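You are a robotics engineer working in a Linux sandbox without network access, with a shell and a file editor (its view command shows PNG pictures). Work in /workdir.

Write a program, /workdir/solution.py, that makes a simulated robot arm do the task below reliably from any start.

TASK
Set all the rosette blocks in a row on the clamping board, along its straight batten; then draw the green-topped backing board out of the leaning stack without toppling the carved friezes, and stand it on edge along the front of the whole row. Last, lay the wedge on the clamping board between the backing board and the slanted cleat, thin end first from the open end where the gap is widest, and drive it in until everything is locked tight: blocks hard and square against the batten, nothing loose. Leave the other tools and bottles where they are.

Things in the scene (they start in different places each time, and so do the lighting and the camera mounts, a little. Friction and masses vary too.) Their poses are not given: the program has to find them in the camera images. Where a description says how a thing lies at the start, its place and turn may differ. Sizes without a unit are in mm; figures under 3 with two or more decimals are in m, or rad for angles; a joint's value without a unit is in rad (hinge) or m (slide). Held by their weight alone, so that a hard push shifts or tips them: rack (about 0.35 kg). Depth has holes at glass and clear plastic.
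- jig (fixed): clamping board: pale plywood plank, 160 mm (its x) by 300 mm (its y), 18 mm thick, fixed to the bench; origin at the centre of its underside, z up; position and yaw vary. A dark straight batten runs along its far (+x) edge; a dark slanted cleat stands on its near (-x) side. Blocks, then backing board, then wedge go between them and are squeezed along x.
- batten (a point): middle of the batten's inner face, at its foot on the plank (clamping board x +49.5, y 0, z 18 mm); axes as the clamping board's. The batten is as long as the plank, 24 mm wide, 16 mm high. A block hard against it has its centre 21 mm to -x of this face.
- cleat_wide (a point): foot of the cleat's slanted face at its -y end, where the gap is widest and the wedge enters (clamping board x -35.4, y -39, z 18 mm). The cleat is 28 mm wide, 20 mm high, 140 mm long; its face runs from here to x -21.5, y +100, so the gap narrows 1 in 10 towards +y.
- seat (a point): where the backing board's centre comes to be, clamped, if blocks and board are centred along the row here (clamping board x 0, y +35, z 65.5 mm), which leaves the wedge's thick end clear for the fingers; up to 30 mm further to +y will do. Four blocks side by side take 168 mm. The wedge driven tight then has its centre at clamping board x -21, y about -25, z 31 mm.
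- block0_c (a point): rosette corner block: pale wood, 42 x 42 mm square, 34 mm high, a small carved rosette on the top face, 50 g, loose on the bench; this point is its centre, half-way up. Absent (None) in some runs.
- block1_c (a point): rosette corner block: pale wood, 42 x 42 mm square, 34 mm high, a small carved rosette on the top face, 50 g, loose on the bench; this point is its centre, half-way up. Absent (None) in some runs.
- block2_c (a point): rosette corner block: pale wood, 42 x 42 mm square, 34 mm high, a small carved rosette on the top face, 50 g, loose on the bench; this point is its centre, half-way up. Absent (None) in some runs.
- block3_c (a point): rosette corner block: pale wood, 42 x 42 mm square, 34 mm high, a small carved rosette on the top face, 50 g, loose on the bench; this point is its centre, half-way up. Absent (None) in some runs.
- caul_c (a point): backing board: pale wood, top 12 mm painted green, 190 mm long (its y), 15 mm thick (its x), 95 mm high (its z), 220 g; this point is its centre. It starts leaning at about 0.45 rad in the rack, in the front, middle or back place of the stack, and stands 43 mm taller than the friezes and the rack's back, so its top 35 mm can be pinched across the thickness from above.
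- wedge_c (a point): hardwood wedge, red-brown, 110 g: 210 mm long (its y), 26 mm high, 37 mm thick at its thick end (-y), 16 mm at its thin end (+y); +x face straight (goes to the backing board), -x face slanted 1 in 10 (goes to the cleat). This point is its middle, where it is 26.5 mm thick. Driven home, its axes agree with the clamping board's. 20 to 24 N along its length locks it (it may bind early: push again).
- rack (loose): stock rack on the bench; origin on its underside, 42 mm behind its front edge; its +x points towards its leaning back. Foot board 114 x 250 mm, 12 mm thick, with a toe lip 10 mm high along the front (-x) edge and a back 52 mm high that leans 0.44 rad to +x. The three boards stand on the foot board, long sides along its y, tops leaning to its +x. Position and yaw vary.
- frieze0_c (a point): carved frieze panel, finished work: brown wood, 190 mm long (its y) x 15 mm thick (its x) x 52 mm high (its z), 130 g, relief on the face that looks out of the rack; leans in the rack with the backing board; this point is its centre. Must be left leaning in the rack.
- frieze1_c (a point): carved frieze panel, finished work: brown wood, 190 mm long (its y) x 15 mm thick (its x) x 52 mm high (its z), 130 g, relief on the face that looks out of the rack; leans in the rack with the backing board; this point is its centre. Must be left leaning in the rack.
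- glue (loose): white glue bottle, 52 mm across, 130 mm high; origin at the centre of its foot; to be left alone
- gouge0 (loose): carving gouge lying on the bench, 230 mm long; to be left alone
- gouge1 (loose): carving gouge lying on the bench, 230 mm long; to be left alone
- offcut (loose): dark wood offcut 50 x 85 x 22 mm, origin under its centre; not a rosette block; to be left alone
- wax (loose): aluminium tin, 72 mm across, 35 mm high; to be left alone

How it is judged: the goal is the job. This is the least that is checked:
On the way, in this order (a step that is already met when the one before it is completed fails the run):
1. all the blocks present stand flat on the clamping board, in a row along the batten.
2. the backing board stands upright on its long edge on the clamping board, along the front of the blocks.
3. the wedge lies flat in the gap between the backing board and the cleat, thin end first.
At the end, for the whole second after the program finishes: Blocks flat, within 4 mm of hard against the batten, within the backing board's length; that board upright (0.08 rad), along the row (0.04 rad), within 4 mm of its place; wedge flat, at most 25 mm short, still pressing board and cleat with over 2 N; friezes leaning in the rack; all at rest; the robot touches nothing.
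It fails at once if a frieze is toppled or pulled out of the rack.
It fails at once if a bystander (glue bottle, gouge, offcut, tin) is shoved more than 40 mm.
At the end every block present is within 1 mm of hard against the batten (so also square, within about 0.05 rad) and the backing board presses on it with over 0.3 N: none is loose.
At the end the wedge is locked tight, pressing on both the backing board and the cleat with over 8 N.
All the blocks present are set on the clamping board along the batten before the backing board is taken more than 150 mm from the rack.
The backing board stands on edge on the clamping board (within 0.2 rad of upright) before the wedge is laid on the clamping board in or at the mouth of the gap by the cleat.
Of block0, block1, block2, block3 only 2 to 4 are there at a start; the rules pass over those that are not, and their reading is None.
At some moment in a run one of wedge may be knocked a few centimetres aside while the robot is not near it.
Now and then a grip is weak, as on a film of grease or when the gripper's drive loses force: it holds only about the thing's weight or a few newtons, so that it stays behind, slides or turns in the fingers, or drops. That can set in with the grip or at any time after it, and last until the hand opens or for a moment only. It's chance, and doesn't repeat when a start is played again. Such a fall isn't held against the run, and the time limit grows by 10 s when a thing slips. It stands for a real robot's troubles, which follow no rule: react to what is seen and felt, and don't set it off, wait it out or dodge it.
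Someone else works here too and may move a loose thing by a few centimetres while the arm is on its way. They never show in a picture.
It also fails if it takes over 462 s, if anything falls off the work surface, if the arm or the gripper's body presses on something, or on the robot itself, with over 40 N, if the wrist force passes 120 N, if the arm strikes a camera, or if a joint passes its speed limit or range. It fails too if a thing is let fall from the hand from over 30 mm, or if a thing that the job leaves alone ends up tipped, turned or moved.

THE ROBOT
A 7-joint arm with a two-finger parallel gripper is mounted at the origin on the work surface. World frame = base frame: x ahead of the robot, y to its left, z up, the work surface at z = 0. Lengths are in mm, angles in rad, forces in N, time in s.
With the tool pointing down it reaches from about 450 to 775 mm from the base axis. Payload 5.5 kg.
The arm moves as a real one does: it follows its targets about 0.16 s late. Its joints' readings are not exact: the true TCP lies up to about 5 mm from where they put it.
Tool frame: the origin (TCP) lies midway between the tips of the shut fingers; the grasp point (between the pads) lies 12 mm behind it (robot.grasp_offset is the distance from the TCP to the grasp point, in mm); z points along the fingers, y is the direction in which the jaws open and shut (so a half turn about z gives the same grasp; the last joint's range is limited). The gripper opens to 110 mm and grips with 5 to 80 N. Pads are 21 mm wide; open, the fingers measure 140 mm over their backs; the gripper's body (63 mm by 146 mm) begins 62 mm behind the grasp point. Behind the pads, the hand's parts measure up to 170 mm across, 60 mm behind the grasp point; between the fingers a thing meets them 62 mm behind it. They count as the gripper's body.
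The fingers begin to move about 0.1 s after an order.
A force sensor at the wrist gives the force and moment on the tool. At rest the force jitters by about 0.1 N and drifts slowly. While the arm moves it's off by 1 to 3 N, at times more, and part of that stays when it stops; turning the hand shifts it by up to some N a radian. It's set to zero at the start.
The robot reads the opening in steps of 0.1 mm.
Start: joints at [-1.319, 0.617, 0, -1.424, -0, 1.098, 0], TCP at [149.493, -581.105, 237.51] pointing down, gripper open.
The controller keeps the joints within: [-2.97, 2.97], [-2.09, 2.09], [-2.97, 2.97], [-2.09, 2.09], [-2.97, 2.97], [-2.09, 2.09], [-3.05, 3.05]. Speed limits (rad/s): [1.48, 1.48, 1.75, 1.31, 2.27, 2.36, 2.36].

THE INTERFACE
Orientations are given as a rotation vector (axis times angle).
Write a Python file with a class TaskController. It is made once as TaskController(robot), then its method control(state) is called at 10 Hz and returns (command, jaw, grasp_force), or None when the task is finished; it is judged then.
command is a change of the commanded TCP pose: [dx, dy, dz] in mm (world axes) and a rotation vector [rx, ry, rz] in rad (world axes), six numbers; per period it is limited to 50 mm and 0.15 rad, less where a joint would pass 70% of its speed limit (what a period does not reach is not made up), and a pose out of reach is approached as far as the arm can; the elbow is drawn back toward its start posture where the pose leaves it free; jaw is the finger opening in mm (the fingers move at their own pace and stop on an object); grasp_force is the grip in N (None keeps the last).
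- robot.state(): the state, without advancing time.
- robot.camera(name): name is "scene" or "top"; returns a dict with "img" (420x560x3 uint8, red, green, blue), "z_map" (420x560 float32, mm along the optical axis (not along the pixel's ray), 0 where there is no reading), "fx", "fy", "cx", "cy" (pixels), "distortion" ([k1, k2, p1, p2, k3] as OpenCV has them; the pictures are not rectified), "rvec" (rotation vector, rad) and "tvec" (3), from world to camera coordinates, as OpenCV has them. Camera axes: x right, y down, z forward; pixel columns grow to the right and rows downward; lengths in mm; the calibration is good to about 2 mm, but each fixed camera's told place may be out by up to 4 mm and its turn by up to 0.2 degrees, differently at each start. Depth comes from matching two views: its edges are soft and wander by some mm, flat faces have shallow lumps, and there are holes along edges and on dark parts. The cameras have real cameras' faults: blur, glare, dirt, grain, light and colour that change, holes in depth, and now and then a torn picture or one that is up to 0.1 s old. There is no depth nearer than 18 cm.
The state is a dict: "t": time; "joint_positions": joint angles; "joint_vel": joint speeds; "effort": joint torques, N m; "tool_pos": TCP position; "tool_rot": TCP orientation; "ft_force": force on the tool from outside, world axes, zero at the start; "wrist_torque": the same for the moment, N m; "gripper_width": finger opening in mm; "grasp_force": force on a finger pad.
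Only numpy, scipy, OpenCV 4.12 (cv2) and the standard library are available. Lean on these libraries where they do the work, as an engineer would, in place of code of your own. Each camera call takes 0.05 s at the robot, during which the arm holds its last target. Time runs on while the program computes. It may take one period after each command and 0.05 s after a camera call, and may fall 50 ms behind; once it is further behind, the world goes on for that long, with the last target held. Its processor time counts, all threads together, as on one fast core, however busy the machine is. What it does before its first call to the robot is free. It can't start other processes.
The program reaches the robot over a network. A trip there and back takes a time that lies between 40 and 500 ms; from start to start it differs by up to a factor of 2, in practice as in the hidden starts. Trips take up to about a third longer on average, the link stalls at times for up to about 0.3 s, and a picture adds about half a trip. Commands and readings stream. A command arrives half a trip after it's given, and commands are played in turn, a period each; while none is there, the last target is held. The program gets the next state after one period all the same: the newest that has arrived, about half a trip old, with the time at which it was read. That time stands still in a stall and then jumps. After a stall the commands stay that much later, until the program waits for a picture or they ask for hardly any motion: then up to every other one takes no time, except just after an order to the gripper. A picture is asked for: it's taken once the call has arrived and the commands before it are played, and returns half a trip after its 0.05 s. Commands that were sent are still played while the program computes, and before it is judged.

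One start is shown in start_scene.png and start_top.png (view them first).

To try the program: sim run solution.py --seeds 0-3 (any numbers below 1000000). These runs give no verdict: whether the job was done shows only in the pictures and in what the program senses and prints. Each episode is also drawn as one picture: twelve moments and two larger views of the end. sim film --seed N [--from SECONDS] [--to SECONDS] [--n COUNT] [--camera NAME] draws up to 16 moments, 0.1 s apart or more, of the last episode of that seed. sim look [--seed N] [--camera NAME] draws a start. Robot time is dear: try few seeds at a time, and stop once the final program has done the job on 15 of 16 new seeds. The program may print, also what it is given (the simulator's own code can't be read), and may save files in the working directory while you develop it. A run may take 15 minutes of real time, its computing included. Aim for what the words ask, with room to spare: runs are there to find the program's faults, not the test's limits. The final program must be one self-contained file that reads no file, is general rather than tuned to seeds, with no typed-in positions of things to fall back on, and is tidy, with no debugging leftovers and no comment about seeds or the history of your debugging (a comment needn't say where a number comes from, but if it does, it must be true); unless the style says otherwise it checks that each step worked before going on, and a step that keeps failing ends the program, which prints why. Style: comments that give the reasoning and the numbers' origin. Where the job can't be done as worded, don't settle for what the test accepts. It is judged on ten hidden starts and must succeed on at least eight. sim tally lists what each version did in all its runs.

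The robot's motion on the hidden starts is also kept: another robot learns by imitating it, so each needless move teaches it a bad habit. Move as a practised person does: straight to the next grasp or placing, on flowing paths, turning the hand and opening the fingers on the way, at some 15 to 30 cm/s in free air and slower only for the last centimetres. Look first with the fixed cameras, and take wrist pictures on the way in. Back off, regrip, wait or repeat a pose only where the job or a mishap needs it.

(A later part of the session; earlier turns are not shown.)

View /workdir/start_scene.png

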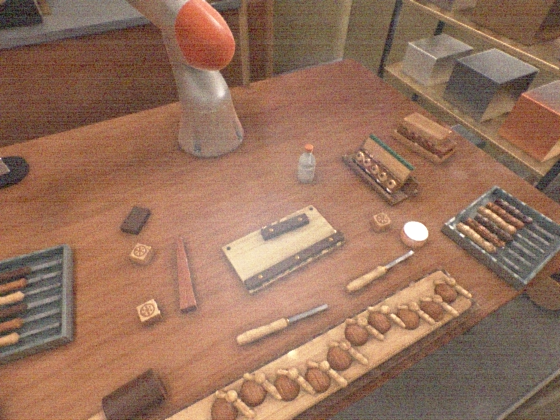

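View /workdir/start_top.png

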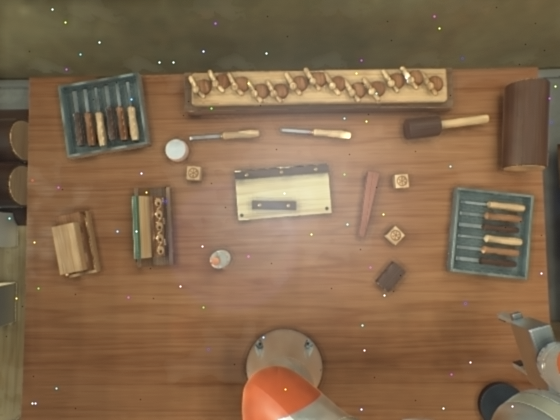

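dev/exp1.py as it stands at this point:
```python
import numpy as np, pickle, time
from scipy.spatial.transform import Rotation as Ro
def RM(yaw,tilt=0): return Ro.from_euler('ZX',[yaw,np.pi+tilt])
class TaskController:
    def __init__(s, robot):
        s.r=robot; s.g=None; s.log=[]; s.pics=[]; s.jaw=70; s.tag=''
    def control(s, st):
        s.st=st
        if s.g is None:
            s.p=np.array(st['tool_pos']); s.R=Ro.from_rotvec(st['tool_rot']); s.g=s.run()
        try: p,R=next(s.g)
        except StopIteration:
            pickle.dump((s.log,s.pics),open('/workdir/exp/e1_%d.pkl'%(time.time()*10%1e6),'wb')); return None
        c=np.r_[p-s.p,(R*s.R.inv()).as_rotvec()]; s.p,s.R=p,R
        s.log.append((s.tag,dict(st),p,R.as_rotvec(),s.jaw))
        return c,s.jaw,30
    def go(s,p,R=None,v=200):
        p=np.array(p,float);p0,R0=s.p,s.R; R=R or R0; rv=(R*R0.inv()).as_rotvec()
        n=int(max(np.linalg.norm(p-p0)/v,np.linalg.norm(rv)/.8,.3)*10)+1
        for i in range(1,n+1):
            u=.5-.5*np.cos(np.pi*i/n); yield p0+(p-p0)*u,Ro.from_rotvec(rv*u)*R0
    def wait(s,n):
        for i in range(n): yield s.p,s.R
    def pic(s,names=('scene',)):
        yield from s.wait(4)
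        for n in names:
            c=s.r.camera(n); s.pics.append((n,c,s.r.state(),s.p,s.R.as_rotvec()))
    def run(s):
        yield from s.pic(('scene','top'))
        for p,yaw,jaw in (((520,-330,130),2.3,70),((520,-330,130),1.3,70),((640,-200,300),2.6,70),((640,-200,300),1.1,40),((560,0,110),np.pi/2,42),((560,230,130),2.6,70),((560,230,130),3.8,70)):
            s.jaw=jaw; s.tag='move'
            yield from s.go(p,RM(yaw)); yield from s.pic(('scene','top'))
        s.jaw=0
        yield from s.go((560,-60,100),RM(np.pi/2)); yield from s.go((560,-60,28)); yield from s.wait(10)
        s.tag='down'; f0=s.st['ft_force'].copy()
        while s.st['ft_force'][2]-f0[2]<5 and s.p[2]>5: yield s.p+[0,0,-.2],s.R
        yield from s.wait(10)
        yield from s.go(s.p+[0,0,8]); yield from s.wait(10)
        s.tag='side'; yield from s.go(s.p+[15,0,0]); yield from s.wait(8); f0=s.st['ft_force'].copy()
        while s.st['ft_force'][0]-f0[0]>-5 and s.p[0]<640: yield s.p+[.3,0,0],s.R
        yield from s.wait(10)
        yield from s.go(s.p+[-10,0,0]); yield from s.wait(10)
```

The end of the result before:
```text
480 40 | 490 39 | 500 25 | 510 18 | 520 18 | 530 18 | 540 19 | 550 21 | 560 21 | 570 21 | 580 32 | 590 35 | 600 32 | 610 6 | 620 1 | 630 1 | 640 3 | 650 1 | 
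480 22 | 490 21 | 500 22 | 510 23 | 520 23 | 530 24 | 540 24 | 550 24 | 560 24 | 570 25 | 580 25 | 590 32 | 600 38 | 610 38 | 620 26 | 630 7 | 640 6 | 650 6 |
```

```bash
cd /workdir; sed -i 's/(560,-60,100)/(535,-60,100)/; s/(560,-60,28)/(535,-60,28)/' dev/exp1.py; sim run dev/exp1.py --seeds 0; ls exp pics
python3 - <<'E'
import pickle,glob,numpy as np,cv2
np.set_printoptions(precision=2,suppress=True,linewidth=200)
log,pics=pickle.load(open(glob.glob('/workdir/exp/e1_*')[0],'rb'))
for n,c,st,p,r in pics[::2]: print(st['t'],p,st['tool_pos']-p,st['joint_positions'],st['ft_force'],st['gripper_width'])
for i,(tag,st,p,r,j) in enumerate(log):
    if tag!='move' or i<45: print(i,tag,round(st['t'],2),p,st['tool_pos'],st['ft_force'],round(st['gripper_width'],1))
ims=[c['img'][...,::-1] for n,c,*_ in pics if n=='scene']
cv2.imwrite('/workdir/pics/a.png',np.vstack([np.hstack(ims[1:4]),np.hstack(ims[4:7])]))
ims=[c['img'][...,::-1] for n,c,*_ in pics if n=='top']
cv2.imwrite('/workdir/pics/b.png',np.vstack([np.hstack(ims[1:4]),np.hstack(ims[4:7])]))
E
```

View /workdir/pics/a.png

View /workdir/pics/b.png

```text
seed 0: ran (56.8 s)
  peaks (forces smoothed over 0.04 s; joint_speed as a share of its limit): {'wrist_N': 82.38, 'joint_speed': 0.48}; upsets: ['wedge knocked at 41.9 s']
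seed 0 drawn, picture: /workdir/pics/film_13_0.png
1 run
exp:
e1_158456.pkl

pics:
a.png
b.png
film_13_0.png
v.png
1.025 [ 149.5  -581.11  237.51] [-0.  0. -0.] [-1.32  0.62 -0.   -1.42  0.    1.1   0.  ] [ 0.28  0.07 -0.22] 70.06
5.55 [ 520. -330.  130.] [-0.01  0.   -0.  ] [-0.62  0.79  0.09 -1.43 -0.08  0.92  0.33] [-3.94 -0.43  0.23] 70.06
9.1833 [ 520. -330.  130.] [-0.   -0.01  0.01] [-0.49  0.79 -0.12 -1.43  0.1   0.92  1.21] [ 3.35 -1.78 -0.  ] 70.06
13.125 [ 640. -200.  300.] [0.   0.01 0.  ] [-0.37  0.73  0.14 -1.06 -0.09  1.35  0.29] [-5.81 -1.16 -0.12] 70.06
17.2583 [ 640. -200.  300.] [-0.01 -0.03  0.01] [-0.24  0.73 -0.12 -1.06  0.09  1.35  1.69] [ 4.68 -2.88 -0.18] 40.05200000000001
20.875 [560.   0. 110.] [-0.01 -0.01 -0.  ] [-0.02  0.72  0.02 -1.64 -0.02  0.79  1.59] [ 2.14 -0.74  0.04] 42.036
24.5583 [560. 230. 130.] [-0.    0.   -0.01] [ 0.27  0.78  0.19 -1.47 -0.17  0.91  1.05] [-5.87 -1.25 -0.32] 70.06
28.3667 [560. 230. 130.] [-0.02  0.05  0.01] [ 0.21  0.79  0.28 -1.47 -0.25  0.92 -0.1 ] [-9.48 -9.54 -0.  ] 70.06
0  0.0 [ 149.5  -581.11  237.51] [ 149.5  -581.11  237.51] [0. 0. 0.] 110.5
1  0.0 [ 149.5  -581.11  237.51] [ 149.5  -581.11  237.51] [0. 0. 0.] 110.5
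2  0.0 [ 149.5  -581.11  237.51] [ 149.5  -581.11  237.51] [0. 0. 0.] 110.5
3  0.0 [ 149.5  -581.11  237.51] [ 149.5  -581.11  237.51] [0. 0. 0.] 110.5
4 move 0.09 [ 151.08 -580.04  237.05] [ 149.5  -581.11  237.51] [-0.09 -0.08  0.11] 110.5
5 move 1.92 [ 155.81 -576.83  235.68] [ 149.49 -581.11  237.51] [ 0.06 -0.1   0.06] 70.1
6 move 1.99 [ 163.6  -571.55  233.42] [ 149.5  -581.11  237.51] [ 0.04  0.14 -0.04] 70.1
7 move 2.09 [ 174.32 -564.29  230.31] [ 149.49 -581.1   237.51] [ 0.1  -0.12 -0.11] 70.1
8 move 2.28 [ 187.78 -555.16  226.4 ] [ 149.49 -581.11  237.52] [-0.06 -0.15 -0.01] 70.1
9 move 2.37 [ 203.76 -544.34  221.77] [ 149.49 -581.11  237.51] [-0.14  0.15 -0.11] 70.1
10 move 2.47 [ 221.97 -531.99  216.48] [ 149.5  -581.1   237.51] [ 0.04  0.02 -0.01] 70.1
11 move 2.58 [ 242.12 -518.33  210.63] [ 150.13 -580.7   237.33] [-0.45 -0.42  0.19] 70.1
12 move 2.63 [ 263.86 -503.6   204.33] [ 151.18 -579.97  237.01] [-0.72 -0.36  0.13] 70.1
13 move 2.73 [ 286.8  -488.05  197.67] [ 155.04 -577.29  235.83] [-0.56  0.05 -0.8 ] 70.1
14 move 2.81 [ 310.57 -471.94  190.77] [ 159.83 -574.15  234.49] [-0.83 -0.56 -0.03] 70.1
15 move 2.91 [ 334.75 -455.55  183.76] [ 168.79 -568.16  231.91] [-0.66 -1.   -0.02] 70.1
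16 move 3.06 [ 358.93 -439.17  176.74] [ 187.46 -555.66  226.5 ] [-0.75 -0.28  1.09] 70.1
17 move 3.13 [ 382.7  -423.06  169.84] [ 198.99 -547.95  223.18] [-1.42 -0.28  0.06] 70.1
18 move 3.21 [ 405.64 -407.51  163.18] [ 211.8  -539.34  219.46] [-1.8  -1.08  0.11] 70.1
19 move 3.38 [ 427.37 -392.78  156.88] [ 246.09 -516.31  209.53] [-1.85 -0.41 -0.66] 70.1
20 move 3.46 [ 447.52 -379.12  151.03] [ 262.32 -505.41  204.85] [-1.43  0.12  0.3 ] 70.1
21 move 3.51 [ 465.74 -366.77  145.74] [ 273.52 -497.86  201.61] [-0.86  0.38 -0.97] 70.1
22 move 3.61 [ 481.72 -355.95  141.11] [ 296.66 -482.24  194.9 ] [-2.01  0.68 -1.92] 70.1
23 move 3.7 [ 495.18 -346.82  137.2 ] [ 318.48 -467.55  188.61] [-2.01 -0.62  0.46] 70.1
24 move 3.85 [ 505.9  -339.56  134.09] [ 354.47 -443.14  178.17] [-1.02 -0.22  0.25] 70.1
25 move 3.95 [ 513.69 -334.28  131.83] [ 378.13 -427.08  171.31] [-2.23  0.73 -0.63] 70.1
26 move 4.08 [ 518.42 -331.07  130.46] [ 399.87 -411.73  164.93] [-3.3  -1.23  0.37] 70.1
27 move 4.18 [ 520. -330.  130.] [ 414.08 -402.3   160.8 ] [-3.47 -2.2   0.32] 70.1
28 move 4.28 [ 520. -330.  130.] [ 432.57 -389.86  155.47] [-2.97 -0.07  0.09] 70.1
29 move 4.3 [ 520. -330.  130.] [ 435.76 -387.69  154.53] [-2.61 -0.4   0.45] 70.1
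30 move 4.4 [ 520. -330.  130.] [ 454.37 -375.04  149.16] [-3.81  0.74 -0.07] 70.1
31 move 4.55 [ 520. -330.  130.] [ 479.09 -358.15  142.  ] [-2.07  1.25 -1.06] 70.1
32 move 4.67 [ 520. -330.  130.] [ 495.65 -346.76  137.14] [-2.94 -0.64 -0.4 ] 70.1
33 move 6.7 [ 520. -330.  130.] [ 519.99 -329.99  129.99] [-3.95 -0.29  0.04] 70.1
34 move 6.76 [ 520. -330.  130.] [ 520. -330.  130.] [-3.94 -0.31  0.15] 70.1
35 move 6.8 [ 520. -330.  130.] [ 519.99 -330.    129.99] [-3.92 -0.25  0.2 ] 70.1
36 move 6.9 [ 520. -330.  130.] [ 520. -330.  130.] [-4.1  -0.5   0.17] 70.1
37 move 7.12 [ 520. -330.  130.] [ 520.   -329.99  130.  ] [-3.99 -0.5  -0.01] 70.1
38 move 7.22 [ 520. -330.  130.] [ 519.98 -330.02  130.  ] [-3.99 -0.29  0.1 ] 70.1
39 move 7.26 [ 520. -330.  130.] [ 519.97 -330.04  130.  ] [-4.03 -0.23 -0.06] 70.1
40 move 7.34 [ 520. -330.  130.] [ 519.98 -330.01  129.99] [-3.46 -0.57 -0.09] 70.1
41 move 7.52 [ 520. -330.  130.] [ 519.97 -330.01  129.97] [-3.17  0.01 -0.07] 70.1
42 move 7.61 [ 520. -330.  130.] [ 519.96 -329.99  129.95] [-2.92  0.07 -0.48] 70.1
43 move 7.71 [ 520. -330.  130.] [ 519.94 -329.98  129.93] [-2.41  0.74 -0.18] 70.1
44 move 7.77 [ 520. -330.  130.] [ 519.94 -329.97  129.92] [-2.06  0.46  0.06] 70.1
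190 down 33.39 [535.  -60.   27.8] [534.92 -60.01  28.79] [ 1.63 -0.09  0.08] 0.5
191 down 33.53 [535.  -60.   27.6] [534.97 -60.    28.13] [ 1.79 -0.53  0.1 ] 0.5
192 down 33.63 [535.  -60.   27.4] [534.99 -60.    28.04] [ 1.85 -0.32 -0.07] 0.5
193 down 33.66 [535.  -60.   27.2] [534.99 -59.99  28.02] [ 1.71 -0.48 -0.02] 0.5
194 down 33.74 [535. -60.  27.] [534.99 -60.    28.  ] [ 1.69 -0.55 -0.2 ] 0.5
195 down 33.86 [535.  -60.   26.8] [534.99 -59.99  28.  ] [ 1.79 -0.48 -0.04] 0.5
196 down 33.96 [535.  -60.   26.6] [534.99 -60.    27.99] [ 1.89 -0.5   0.13] 0.5
197 down 34.12 [535.  -60.   26.4] [534.99 -59.99  27.99] [ 1.85 -0.49  0.06] 0.5
198 down 34.23 [535.  -60.   26.2] [535.   -59.99  27.95] [ 1.9  -0.56  0.08] 0.5
199 down 34.32 [535. -60.  26.] [535.   -59.99  27.83] [ 1.86 -0.55 -0.27] 0.5
200 down 34.39 [535.  -60.   25.8] [535.   -59.99  27.69] [ 1.75 -0.55  0.07] 0.5
201 down 34.39 [535.  -60.   25.6] [535.   -59.99  27.69] [ 1.75 -0.55  0.07] 0.5
202 down 34.58 [535.  -60.   25.4] [534.99 -60.    27.33] [ 1.89 -0.77  0.13] 0.5
203 down 34.73 [535.  -60.   25.2] [534.99 -59.99  27.04] [ 1.95 -0.38  0.19] 0.5
204 down 34.83 [535. -60.  25.] [535.   -60.01  26.84] [ 1.84 -0.39  0.24] 0.5
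205 down 34.92 [535.  -60.   24.8] [534.99 -60.    26.63] [ 2.14 -0.49  0.21] 0.5
206 down 35.01 [535.  -60.   24.6] [534.99 -59.99  26.47] [ 2.02 -0.54 -0.03] 0.5
207 down 35.11 [535.  -60.   24.4] [535.   -59.99  26.27] [ 2.18 -0.43 -0.02] 0.5
208 down 35.21 [535.  -60.   24.2] [535.   -59.99  26.07] [ 1.84 -0.39  0.13] 0.5
209 down 35.33 [535. -60.  24.] [535.   -59.99  25.82] [ 1.7  -0.51  0.05] 0.5
210 down 35.43 [535.  -60.   23.8] [535.   -60.    25.62] [ 1.99 -0.72  0.11] 0.5
211 down 35.51 [535.  -60.   23.6] [534.99 -59.99  25.47] [ 1.86 -0.59  0.01] 0.5
212 down 35.61 [535.  -60.   23.4] [534.99 -59.99  25.27] [ 1.76 -0.7  -0.01] 0.5
213 down 35.67 [535.  -60.   23.2] [535.   -59.99  25.15] [ 1.81 -0.66  0.22] 0.5
214 down 35.77 [535. -60.  23.] [534.99 -60.    24.95] [ 1.78 -0.72  0.08] 0.5
215 down 35.88 [535.  -60.   22.8] [534.99 -59.99  24.74] [ 1.59 -0.73 -0.12] 0.5
216 down 36.0 [535.  -60.   22.6] [535.   -60.    24.49] [ 1.69 -0.65  0.47] 0.5
217 down 36.1 [535.  -60.   22.4] [534.99 -60.    24.29] [ 1.74 -0.69  0.45] 0.5
218 down 36.22 [535.  -60.   22.2] [534.99 -59.99  24.05] [ 1.73 -0.65  0.32] 0.5
219 down 36.29 [535. -60.  22.] [535.   -59.99  23.91] [ 1.86 -0.58  0.07] 0.5
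220 down 36.39 [535.  -60.   21.8] [534.99 -60.    23.69] [ 1.87 -0.57  0.16] 0.5
221 down 36.53 [535.  -60.   21.6] [534.99 -59.99  23.42] [ 2.19 -0.54  0.03] 0.5
222 down 36.62 [535.  -60.   21.4] [535.   -60.    23.24] [ 1.61 -0.51 -0.02] 0.5
223 down 36.73 [535.  -60.   21.2] [535.   -59.99  23.04] [ 1.72 -0.53  0.08] 0.5
224 down 36.81 [535. -60.  21.] [535.   -60.01  22.87] [ 1.72 -0.66  0.15] 0.5
225 down 36.91 [535.  -60.   20.8] [535.   -60.    22.67] [ 2.02 -0.47  0.12] 0.5
226 down 37.01 [535.  -60.   20.6] [535.   -60.    22.47] [ 2.05 -0.42  0.13] 0.5
227 down 37.11 [535.  -60.   20.4] [535.   -59.98  22.27] [ 1.75 -0.72  0.09] 0.5
228 down 37.23 [535.  -60.   20.2] [534.99 -59.99  22.04] [ 1.87 -0.69  0.17] 0.5
229 down 37.29 [535. -60.  20.] [534.99 -60.    21.9 ] [ 1.82 -0.6   0.3 ] 0.5
230 down 37.39 [535.  -60.   19.8] [534.99 -60.    21.7 ] [ 1.77 -0.88  0.09] 0.5
231 down 37.47 [535.  -60.   19.6] [534.99 -60.    21.55] [ 1.89 -0.43  0.19] 0.5
232 down 37.57 [535.  -60.   19.4] [535.   -59.99  21.35] [ 1.91 -0.84  0.03] 0.5
233 down 37.67 [535.  -60.   19.2] [534.99 -59.99  21.15] [ 1.92 -0.75  0.23] 0.5
234 down 37.77 [535. -60.  19.] [534.99 -60.    20.95] [ 1.58 -0.89  0.14] 0.5
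235 down 37.85 [535.  -60.   18.8] [535.   -60.    20.79] [ 1.71 -0.8   0.39] 0.5
236 down 38.02 [535.  -60.   18.6] [535.   -59.99  20.44] [ 1.56 -0.53  0.34] 0.5
237 down 38.12 [535.  -60.   18.6] [535.   -60.    20.36] [-1.07 -0.42  9.8 ] 0.5
238 down 38.22 [535.  -60.   18.6] [535.   -60.    20.31] [-3.43 -0.32 18.61] 0.5
239 down 38.27 [535.  -60.   18.6] [535.01 -60.    20.29] [-4.97 -0.03 23.53] 0.5
240 down 38.38 [535.  -60.   18.6] [535.01 -60.    20.25] [-7.4   0.1  32.31] 0.5
241 down 38.52 [535.  -60.   18.6] [535.02 -60.    20.19] [-11.07   0.57  44.95] 0.5
242 down 38.61 [535.  -60.   18.6] [535.03 -60.    20.16] [-13.33   0.92  53.06] 0.5
243 down 38.69 [535.  -60.   18.6] [535.03 -60.    20.12] [-15.33   1.13  60.18] 0.5
244 down 38.83 [535.  -60.   18.6] [535.04 -60.    20.07] [-18.93   1.48  72.82] 0.5
245 down 38.93 [535.  -60.   18.6] [535.06 -60.    20.05] [-20.41   1.7   77.2 ] 0.5
246 down 39.01 [535.  -60.   18.6] [535.05 -60.01  20.04] [-20.7    1.61  78.56] 0.5
247 down 39.11 [535.   -60.    19.77] [535.06 -60.    20.04] [-20.94   1.91  78.89] 0.5
248 down 39.21 [535.  -60.   22.6] [535.04 -60.    20.03] [-20.99   1.77  79.2 ] 0.5
249 down 39.32 [535.   -60.    25.43] [535.05 -60.    20.04] [-21.09   1.79  79.28] 0.5
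250 down 39.42 [535.  -60.   26.6] [535.05 -60.01  20.04] [-21.07   1.79  79.23] 0.5
251 down 39.53 [535.  -60.   26.6] [535.05 -60.01  20.04] [-21.     1.69  79.09] 0.5
252 down 39.62 [535.  -60.   26.6] [535.05 -60.    20.04] [-20.91   1.81  79.15] 0.5
253 down 39.73 [535.  -60.   26.6] [535.04 -60.01  20.04] [-20.94   1.82  79.14] 0.5
254 down 39.83 [535.  -60.   26.6] [535.04 -60.    20.03] [-20.92   1.68  79.2 ] 0.5
255 down 39.92 [535.  -60.   26.6] [535.01 -59.99  20.14] [-15.9    1.3   58.44] 0.5
256 down 39.98 [535.  -60.   26.6] [534.99 -60.    20.27] [-8.41  0.4  29.4 ] 0.5
257 down 40.08 [535.  -60.   26.6] [535.01 -60.    21.23] [ 1.26 -0.43 -0.44] 0.5
258 down 40.23 [535.  -60.   26.6] [535.02 -60.    24.73] [ 1.68 -0.52  0.05] 0.5
259 down 40.33 [535.  -60.   26.6] [535.04 -60.    25.92] [ 1.87 -0.48 -0.12] 0.5
260 down 40.43 [535.  -60.   26.6] [535.01 -59.99  26.42] [ 1.77 -0.45  0.08] 0.5
261 side 40.53 [537.2 -60.   26.6] [535.   -59.99  26.54] [ 1.88 -0.42 -0.06] 0.5
262 side 40.58 [542.5 -60.   26.6] [535.   -59.99  26.58] [ 1.74 -0.42 -0.02] 0.5
263 side 40.63 [547.8 -60.   26.6] [535.   -59.99  26.58] [ 1.65 -0.25 -0.01] 0.5
264 side 40.73 [550.  -60.   26.6] [534.99 -60.    26.59] [ 1.76 -0.43  0.12] 0.5
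265 side 40.92 [550.  -60.   26.6] [534.99 -60.    26.59] [ 1.91 -0.25  0.08] 0.5
266 side 40.98 [550.  -60.   26.6] [534.99 -59.99  26.6 ] [ 1.78 -0.29 -0.13] 0.5
267 side 41.08 [550.  -60.   26.6] [535.   -59.99  26.6 ] [ 1.71 -0.31 -0.02] 0.5
268 side 41.22 [550.  -60.   26.6] [535.39 -60.01  26.6 ] [ 1.39 -0.48 -0.08] 0.5
269 side 41.3 [550.  -60.   26.6] [536.94 -59.96  26.59] [ 1.55 -0.39 -0.28] 0.5
270 side 41.4 [550.  -60.   26.6] [540.78 -60.01  26.6 ] [ 1.49 -0.74 -0.36] 0.5
271 side 41.51 [550.  -60.   26.6] [545.61 -60.    26.6 ] [ 1.83 -0.38 -0.36] 0.5
272 side 41.58 [550.  -60.   26.6] [547.94 -59.99  26.6 ] [ 2.43 -0.71  0.01] 0.5
273 side 41.68 [550.3 -60.   26.6] [549.35 -60.    26.59] [ 1.65 -0.44 -0.28] 0.5
274 side 41.82 [550.6 -60.   26.6] [549.86 -60.01  26.59] [ 1.61 -0.58 -0.27] 0.5
275 side 41.91 [550.9 -60.   26.6] [549.96 -59.99  26.59] [ 1.71 -0.44 -0.15] 0.5
276 side 41.98 [551.2 -60.   26.6] [549.98 -59.99  26.6 ] [ 1.77 -0.44 -0.14] 0.5
277 side 42.13 [551.5 -60.   26.6] [549.99 -60.    26.6 ] [ 1.83 -0.57 -0.18] 0.5
278 side 42.23 [551.8 -60.   26.6] [549.99 -59.99  26.6 ] [ 1.67 -0.51  0.14] 0.5
279 side 42.28 [552.1 -60.   26.6] [550.   -59.99  26.6 ] [ 1.73 -0.38 -0.09] 0.5
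280 side 42.38 [552.4 -60.   26.6] [550.01 -60.    26.6 ] [ 1.48 -0.51 -0.09] 0.5
281 side 42.49 [552.7 -60.   26.6] [550.2 -60.   26.6] [ 1.68 -0.56  0.03] 0.5
282 side 42.57 [553.  -60.   26.6] [550.38 -60.    26.6 ] [ 1.46 -0.62 -0.12] 0.5
283 side 42.65 [553.3 -60.   26.6] [550.62 -59.99  26.6 ] [ 1.73 -0.78 -0.01] 0.5
284 side 42.83 [553.6 -60.   26.6] [551.16 -59.99  26.59] [ 2.   -0.49 -0.14] 0.5
285 side 42.93 [553.9 -60.   26.6] [551.46 -59.99  26.6 ] [ 1.65 -0.3  -0.04] 0.5
286 side 43.03 [554.2 -60.   26.6] [551.75 -60.    26.6 ] [ 1.68 -0.39  0.26] 0.5
287 side 43.12 [554.5 -60.   26.6] [552.04 -60.01  26.61] [ 1.69 -0.24 -0.06] 0.5
288 side 43.23 [554.8 -60.   26.6] [552.34 -60.    26.6 ] [ 1.68 -0.5   0.26] 0.5
289 side 43.32 [555.1 -60.   26.6] [552.61 -60.01  26.6 ] [ 1.66 -0.47  0.11] 0.5
290 side 43.39 [555.4 -60.   26.6] [552.81 -60.    26.6 ] [ 1.7  -0.48 -0.21] 0.5
291 side 43.48 [555.7 -60.   26.6] [553.   -59.99  26.6 ] [ 1.67 -0.37  0.05] 0.5
292 side 43.56 [556.  -60.   26.6] [553.23 -60.    26.6 ] [ 1.79 -0.2   0.14] 0.5
293 side 43.6 [556.3 -60.   26.6] [553.35 -59.99  26.6 ] [ 1.54 -0.45 -0.09] 0.5
294 side 43.7 [556.6 -60.   26.6] [553.64 -59.99  26.59] [ 1.58 -0.34  0.07] 0.5
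295 side 43.87 [556.9 -60.   26.6] [554.14 -60.    26.6 ] [ 1.5  -0.74  0.11] 0.5
296 side 44.02 [557.2 -60.   26.6] [554.61 -60.    26.6 ] [ 1.92 -0.48  0.03] 0.5
297 side 44.11 [557.5 -60.   26.6] [554.86 -59.99  26.6 ] [ 1.72 -0.74 -0.14] 0.5
298 side 44.21 [557.8 -60.   26.6] [555.16 -59.99  26.6 ] [ 1.63 -0.56 -0.22] 0.5
299 side 44.32 [558.1 -60.   26.6] [555.47 -59.99  26.59] [ 1.59 -0.54 -0.13] 0.5
300 side 44.42 [558.4 -60.   26.6] [555.73 -60.    26.6 ] [ 1.37 -0.6  -0.15] 0.5
301 side 44.52 [558.7 -60.   26.6] [556.01 -59.99  26.59] [ 1.85 -0.37 -0.15] 0.5
302 side 44.63 [559.  -60.   26.6] [556.35 -60.    26.59] [ 1.69 -0.86 -0.1 ] 0.5
303 side 44.71 [559.3 -60.   26.6] [556.58 -59.99  26.59] [ 1.53 -0.63 -0.09] 0.5
304 side 44.71 [559.6 -60.   26.6] [556.58 -59.99  26.59] [ 1.53 -0.63 -0.09] 0.5
305 side 44.8 [559.9 -60.   26.6] [556.86 -60.    26.6 ] [ 1.48 -0.57 -0.16] 0.5
306 side 45.02 [560.2 -60.   26.6] [557.53 -59.99  26.6 ] [ 1.85 -0.55 -0.1 ] 0.5
307 side 45.12 [560.5 -60.   26.6] [557.83 -60.    26.6 ] [ 1.63 -0.72 -0.09] 0.5
308 side 45.21 [560.8 -60.   26.6] [558.08 -59.99  26.6 ] [ 1.7  -0.78 -0.06] 0.5
309 side 45.3 [561.1 -60.   26.6] [558.36 -59.99  26.6 ] [ 1.51 -0.62 -0.38] 0.5
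310 side 45.38 [561.4 -60.   26.6] [558.61 -60.    26.6 ] [ 1.7  -0.68 -0.13] 0.5
311 side 45.48 [561.7 -60.   26.6] [558.9  -60.    26.59] [ 1.42 -0.76 -0.06] 0.5
312 side 45.56 [562.  -60.   26.6] [559.13 -59.99  26.6 ] [ 1.52 -0.88 -0.16] 0.5
313 side 45.7 [562.3 -60.   26.6] [559.56 -60.    26.6 ] [ 1.51 -0.7   0.04] 0.5
314 side 45.79 [562.6 -60.   26.6] [559.83 -59.99  26.6 ] [ 1.54 -0.55  0.02] 0.5
315 side 45.9 [562.9 -60.   26.6] [560.16 -59.99  26.6 ] [ 1.75 -0.55 -0.14] 0.5
316 side 46.0 [563.2 -60.   26.6] [560.45 -59.99  26.6 ] [ 1.65 -0.49 -0.21] 0.5
317 side 46.13 [563.5 -60.   26.6] [560.86 -59.99  26.6 ] [ 1.57 -0.45  0.14] 0.5
318 side 46.23 [563.8 -60.   26.6] [561.15 -59.99  26.59] [ 1.52 -0.46 -0.03] 0.5
319 side 46.33 [564.1 -60.   26.6] [561.46 -60.    26.6 ] [ 1.41 -0.54 -0.06] 0.5
320 side 46.42 [564.4 -60.   26.6] [561.74 -59.98  26.6 ] [ 1.67 -0.24 -0.3 ] 0.5
321 side 46.52 [564.7 -60.   26.6] [562.03 -59.99  26.6 ] [ 1.74 -0.38 -0.32] 0.5
322 side 46.63 [565.  -60.   26.6] [562.36 -59.99  26.6 ] [ 1.78 -0.59  0.01] 0.5
323 side 46.73 [565.3 -60.   26.6] [562.63 -59.99  26.6 ] [ 1.54 -0.29 -0.28] 0.5
324 side 46.83 [565.6 -60.   26.6] [562.94 -59.99  26.6 ] [ 1.77 -0.72 -0.16] 0.5
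325 side 46.92 [565.9 -60.   26.6] [563.21 -59.99  26.6 ] [ 1.76 -0.32  0.06] 0.5
326 side 47.02 [566.2 -60.   26.6] [563.51 -59.98  26.6 ] [ 1.53 -0.49 -0.07] 0.5
327 side 47.07 [566.5 -60.   26.6] [563.66 -59.99  26.6 ] [ 1.53 -0.5  -0.07] 0.5
328 side 47.17 [566.8 -60.   26.6] [563.95 -59.99  26.6 ] [ 1.65 -0.43  0.07] 0.5
329 side 47.33 [567.1 -60.   26.6] [564.45 -59.99  26.6 ] [ 1.71 -0.44  0.17] 0.5
330 side 47.35 [567.4 -60.   26.6] [564.5  -59.99  26.6 ] [ 1.68 -0.51 -0.1 ] 0.5
331 side 47.44 [567.7 -60.   26.6] [564.78 -59.99  26.6 ] [ 1.8  -0.35  0.03] 0.5
332 side 47.62 [568.  -60.   26.6] [565.32 -59.99  26.6 ] [ 1.65 -0.48 -0.28] 0.5
333 side 47.73 [568.3 -60.   26.6] [565.65 -59.99  26.59] [ 1.47 -0.52 -0.03] 0.5
334 side 47.83 [568.6 -60.   26.6] [565.97 -60.    26.61] [ 1.61 -0.47 -0.16] 0.5
335 side 47.88 [568.9 -60.   26.6] [566.08 -59.99  26.6 ] [ 1.9  -0.24  0.01] 0.5
336 side 47.98 [569.2 -60.   26.6] [566.38 -59.99  26.6 ] [ 1.82 -0.35 -0.12] 0.5
337 side 48.13 [569.5 -60.   26.6] [566.86 -59.99  26.6 ] [ 1.74 -0.72  0.07] 0.5
338 side 48.22 [569.8 -60.   26.6] [567.11 -59.99  26.6 ] [ 1.82 -0.52 -0.11] 0.5
339 side 48.32 [570.1 -60.   26.6] [567.41 -59.98  26.6 ] [ 1.42 -0.73 -0.11] 0.5
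340 side 48.4 [570.4 -60.   26.6] [567.65 -59.99  26.6 ] [ 1.85 -0.37 -0.06] 0.5
341 side 48.5 [570.7 -60.   26.6] [567.96 -60.    26.6 ] [ 1.6  -0.72  0.12] 0.5
342 side 48.63 [571.  -60.   26.6] [568.35 -59.99  26.6 ] [ 1.78 -0.87 -0.06] 0.5
343 side 48.67 [571.3 -60.   26.6] [568.45 -59.99  26.6 ] [ 1.68 -0.46  0.09] 0.5
344 side 48.76 [571.6 -60.   26.6] [568.74 -59.99  26.6 ] [ 1.9  -0.59 -0.15] 0.5
345 side 48.87 [571.9 -60.   26.6] [569.06 -60.    26.6 ] [ 1.9  -0.6   0.17] 0.5
346 side 48.97 [572.2 -60.   26.6] [569.35 -59.99  26.59] [ 1.79 -0.51 -0.1 ] 0.5
347 side 49.13 [572.5 -60.   26.6] [569.86 -59.99  26.6 ] [ 1.64 -0.43  0.39] 0.5
348 side 49.22 [572.8 -60.   26.6] [570.11 -59.99  26.6 ] [ 1.46 -0.24  0.04] 0.5
349 side 49.32 [573.1 -60.   26.6] [570.41 -59.99  26.6 ] [ 1.59 -0.27  0.31] 0.5
350 side 49.43 [573.4 -60.   26.6] [570.76 -59.99  26.6 ] [ 1.57 -0.59  0.12] 0.5
351 side 49.5 [573.7 -60.   26.6] [570.95 -59.99  26.6 ] [ 1.86 -0.62  0.07] 0.5
352 side 49.6 [574.  -60.   26.6] [571.25 -59.99  26.6 ] [ 1.72 -0.13  0.14] 0.5
353 side 49.73 [574.3 -60.   26.6] [571.65 -59.99  26.59] [ 1.81 -0.38  0.23] 0.5
354 side 49.83 [574.6 -60.   26.6] [571.92 -59.99  26.6 ] [ 1.71 -0.56  0.24] 0.5
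355 side 49.91 [574.9 -60.   26.6] [572.18 -59.99  26.6 ] [ 1.9  -0.48 -0.21] 0.5
356 side 50.02 [575.2 -60.   26.6] [572.5  -59.99  26.6 ] [ 1.81 -0.63  0.08] 0.5
357 side 50.12 [575.5 -60.   26.6] [572.81 -59.99  26.6 ] [ 2.08 -0.46  0.03] 0.5
358 side 50.17 [575.8 -60.   26.6] [572.95 -60.    26.6 ] [ 1.76 -0.29 -0.13] 0.5
359 side 50.27 [576.1 -60.   26.6] [573.25 -59.99  26.6 ] [ 1.81 -0.6   0.01] 0.5
360 side 50.36 [576.4 -60.   26.6] [573.53 -59.99  26.6 ] [ 1.82 -0.69 -0.11] 0.5
361 side 50.46 [576.7 -60.   26.6] [573.84 -59.99  26.6 ] [ 1.61 -0.35 -0.09] 0.5
362 side 50.63 [577.  -60.   26.6] [574.36 -59.98  26.6 ] [ 1.73 -0.46 -0.07] 0.5
363 side 50.7 [577.3 -60.   26.6] [574.55 -59.99  26.6 ] [ 1.79 -0.39  0.06] 0.5
364 side 50.73 [577.6 -60.   26.6] [574.66 -59.99  26.6 ] [ 1.62 -0.42  0.06] 0.5
365 side 50.92 [577.9 -60.   26.6] [575.23 -60.    26.6 ] [ 1.54 -0.76 -0.08] 0.5
366 side 51.02 [578.2 -60.   26.6] [575.51 -60.    26.6 ] [ 1.74 -0.49 -0.12] 0.5
367 side 51.12 [578.5 -60.   26.6] [575.8 -60.   26.6] [ 1.33 -0.67  0.08] 0.5
368 side 51.23 [578.8 -60.   26.6] [576.15 -59.99  26.6 ] [ 1.51 -0.39 -0.05] 0.5
369 side 51.31 [579.1 -60.   26.6] [576.38 -59.99  26.6 ] [ 1.62 -0.57  0.02] 0.5
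370 side 51.37 [579.4 -60.   26.6] [576.55 -60.    26.6 ] [ 1.95 -0.53 -0.21] 0.5
371 side 51.47 [579.7 -60.   26.6] [576.85 -60.    26.6 ] [ 1.72 -0.4  -0.09] 0.5
372 side 51.62 [580.  -60.   26.6] [577.33 -59.99  26.6 ] [ 1.81 -0.47  0.1 ] 0.5
373 side 51.64 [580.3 -60.   26.6] [577.39 -59.99  26.6 ] [ 1.9  -0.54  0.22] 0.5
374 side 51.73 [580.6 -60.   26.6] [577.66 -59.99  26.6 ] [ 1.72 -0.44 -0.09] 0.5
375 side 51.92 [580.9 -60.   26.6] [578.21 -59.99  26.6 ] [ 1.65 -0.59 -0.23] 0.5
376 side 52.01 [581.2 -60.   26.6] [578.48 -59.99  26.6 ] [ 1.86 -0.77 -0.08] 0.5
377 side 52.11 [581.5 -60.   26.6] [578.77 -60.    26.6 ] [ 1.59 -0.42 -0.23] 0.5
378 side 52.18 [581.8 -60.   26.6] [579.   -59.99  26.6 ] [ 1.67 -0.49 -0.31] 0.5
379 side 52.28 [582.1 -60.   26.6] [579.26 -59.99  26.59] [ 0.62 -0.77 -0.15] 0.5
380 side 52.42 [582.4 -60.   26.6] [579.44 -60.    26.54] [-2.26 -0.93  1.5 ] 0.5
381 side 52.49 [582.4 -60.   26.6] [579.53 -60.01  26.52] [-3.82 -0.78  2.56] 0.5
382 side 52.59 [582.4 -60.   26.6] [579.64 -60.01  26.49] [-6.62 -0.92  4.45] 0.5
383 side 52.63 [582.4 -60.   26.6] [579.68 -60.01  26.48] [-7.72 -0.87  5.36] 0.5
384 side 52.7 [582.4 -60.   26.6] [579.75 -60.01  26.47] [-9.72 -0.81  6.59] 0.5
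385 side 52.92 [582.4 -60.   26.6] [579.94 -60.02  26.42] [-15.93  -0.83  11.67] 0.5
386 side 53.02 [582.4 -60.   26.6] [580.04 -60.02  26.41] [-19.03  -0.62  14.22] 0.5
387 side 53.12 [582.4 -60.   26.6] [580.12 -60.02  26.39] [-22.08  -0.5   16.78] 0.5
388 side 53.22 [582.4 -60.   26.6] [580.2  -60.03  26.37] [-24.85  -0.77  19.32] 0.4
389 side 53.29 [582.4 -60.   26.6] [580.23 -60.02  26.36] [-26.27  -0.5   20.3 ] 0.4
390 side 53.38 [582.4 -60.   26.6] [580.25 -60.03  26.36] [-27.11  -0.4   20.96] 0.4
391 side 53.46 [580.94 -60.    26.6 ] [580.26 -60.03  26.36] [-27.04  -0.44  21.38] 0.4
392 side 53.55 [577.4 -60.   26.6] [580.26 -60.03  26.36] [-27.19  -0.56  20.99] 0.4
393 side 53.68 [573.86 -60.    26.6 ] [580.26 -60.04  26.36] [-27.33  -0.6   21.25] 0.4
394 side 53.78 [572.4 -60.   26.6] [580.26 -60.04  26.36] [-27.22  -0.49  21.1 ] 0.4
395 side 53.89 [572.4 -60.   26.6] [580.26 -60.05  26.35] [-27.22  -0.54  21.31] 0.4
396 side 54.03 [572.4 -60.   26.6] [580.26 -60.04  26.35] [-27.32  -0.46  21.25] 0.4
397 side 54.13 [572.4 -60.   26.6] [580.26 -60.04  26.36] [-27.37  -0.56  21.26] 0.4
398 side 54.23 [572.4 -60.   26.6] [580.25 -60.06  26.37] [-24.77  -0.84  19.84] 0.4
399 side 54.31 [572.4 -60.   26.6] [580.04 -60.09  26.39] [-16.94  -1.16  13.81] 0.5
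400 side 54.41 [572.4 -60.   26.6] [579.24 -60.05  26.49] [ 0.97 -0.49  0.6 ] 0.5
401 side 54.52 [572.4 -60.   26.6] [576.76 -59.99  26.6 ] [ 1.55 -0.3  -0.28] 0.5
402 side 54.63 [572.4 -60.   26.6] [574.14 -60.    26.6 ] [ 1.51 -0.72  0.03] 0.5
403 side 54.73 [572.4 -60.   26.6] [572.97 -60.    26.61] [ 1.41 -0.23 -0.1 ] 0.5
404 side 54.83 [572.4 -60.   26.6] [572.56 -59.99  26.61] [ 1.95 -0.37 -0.02] 0.5
```

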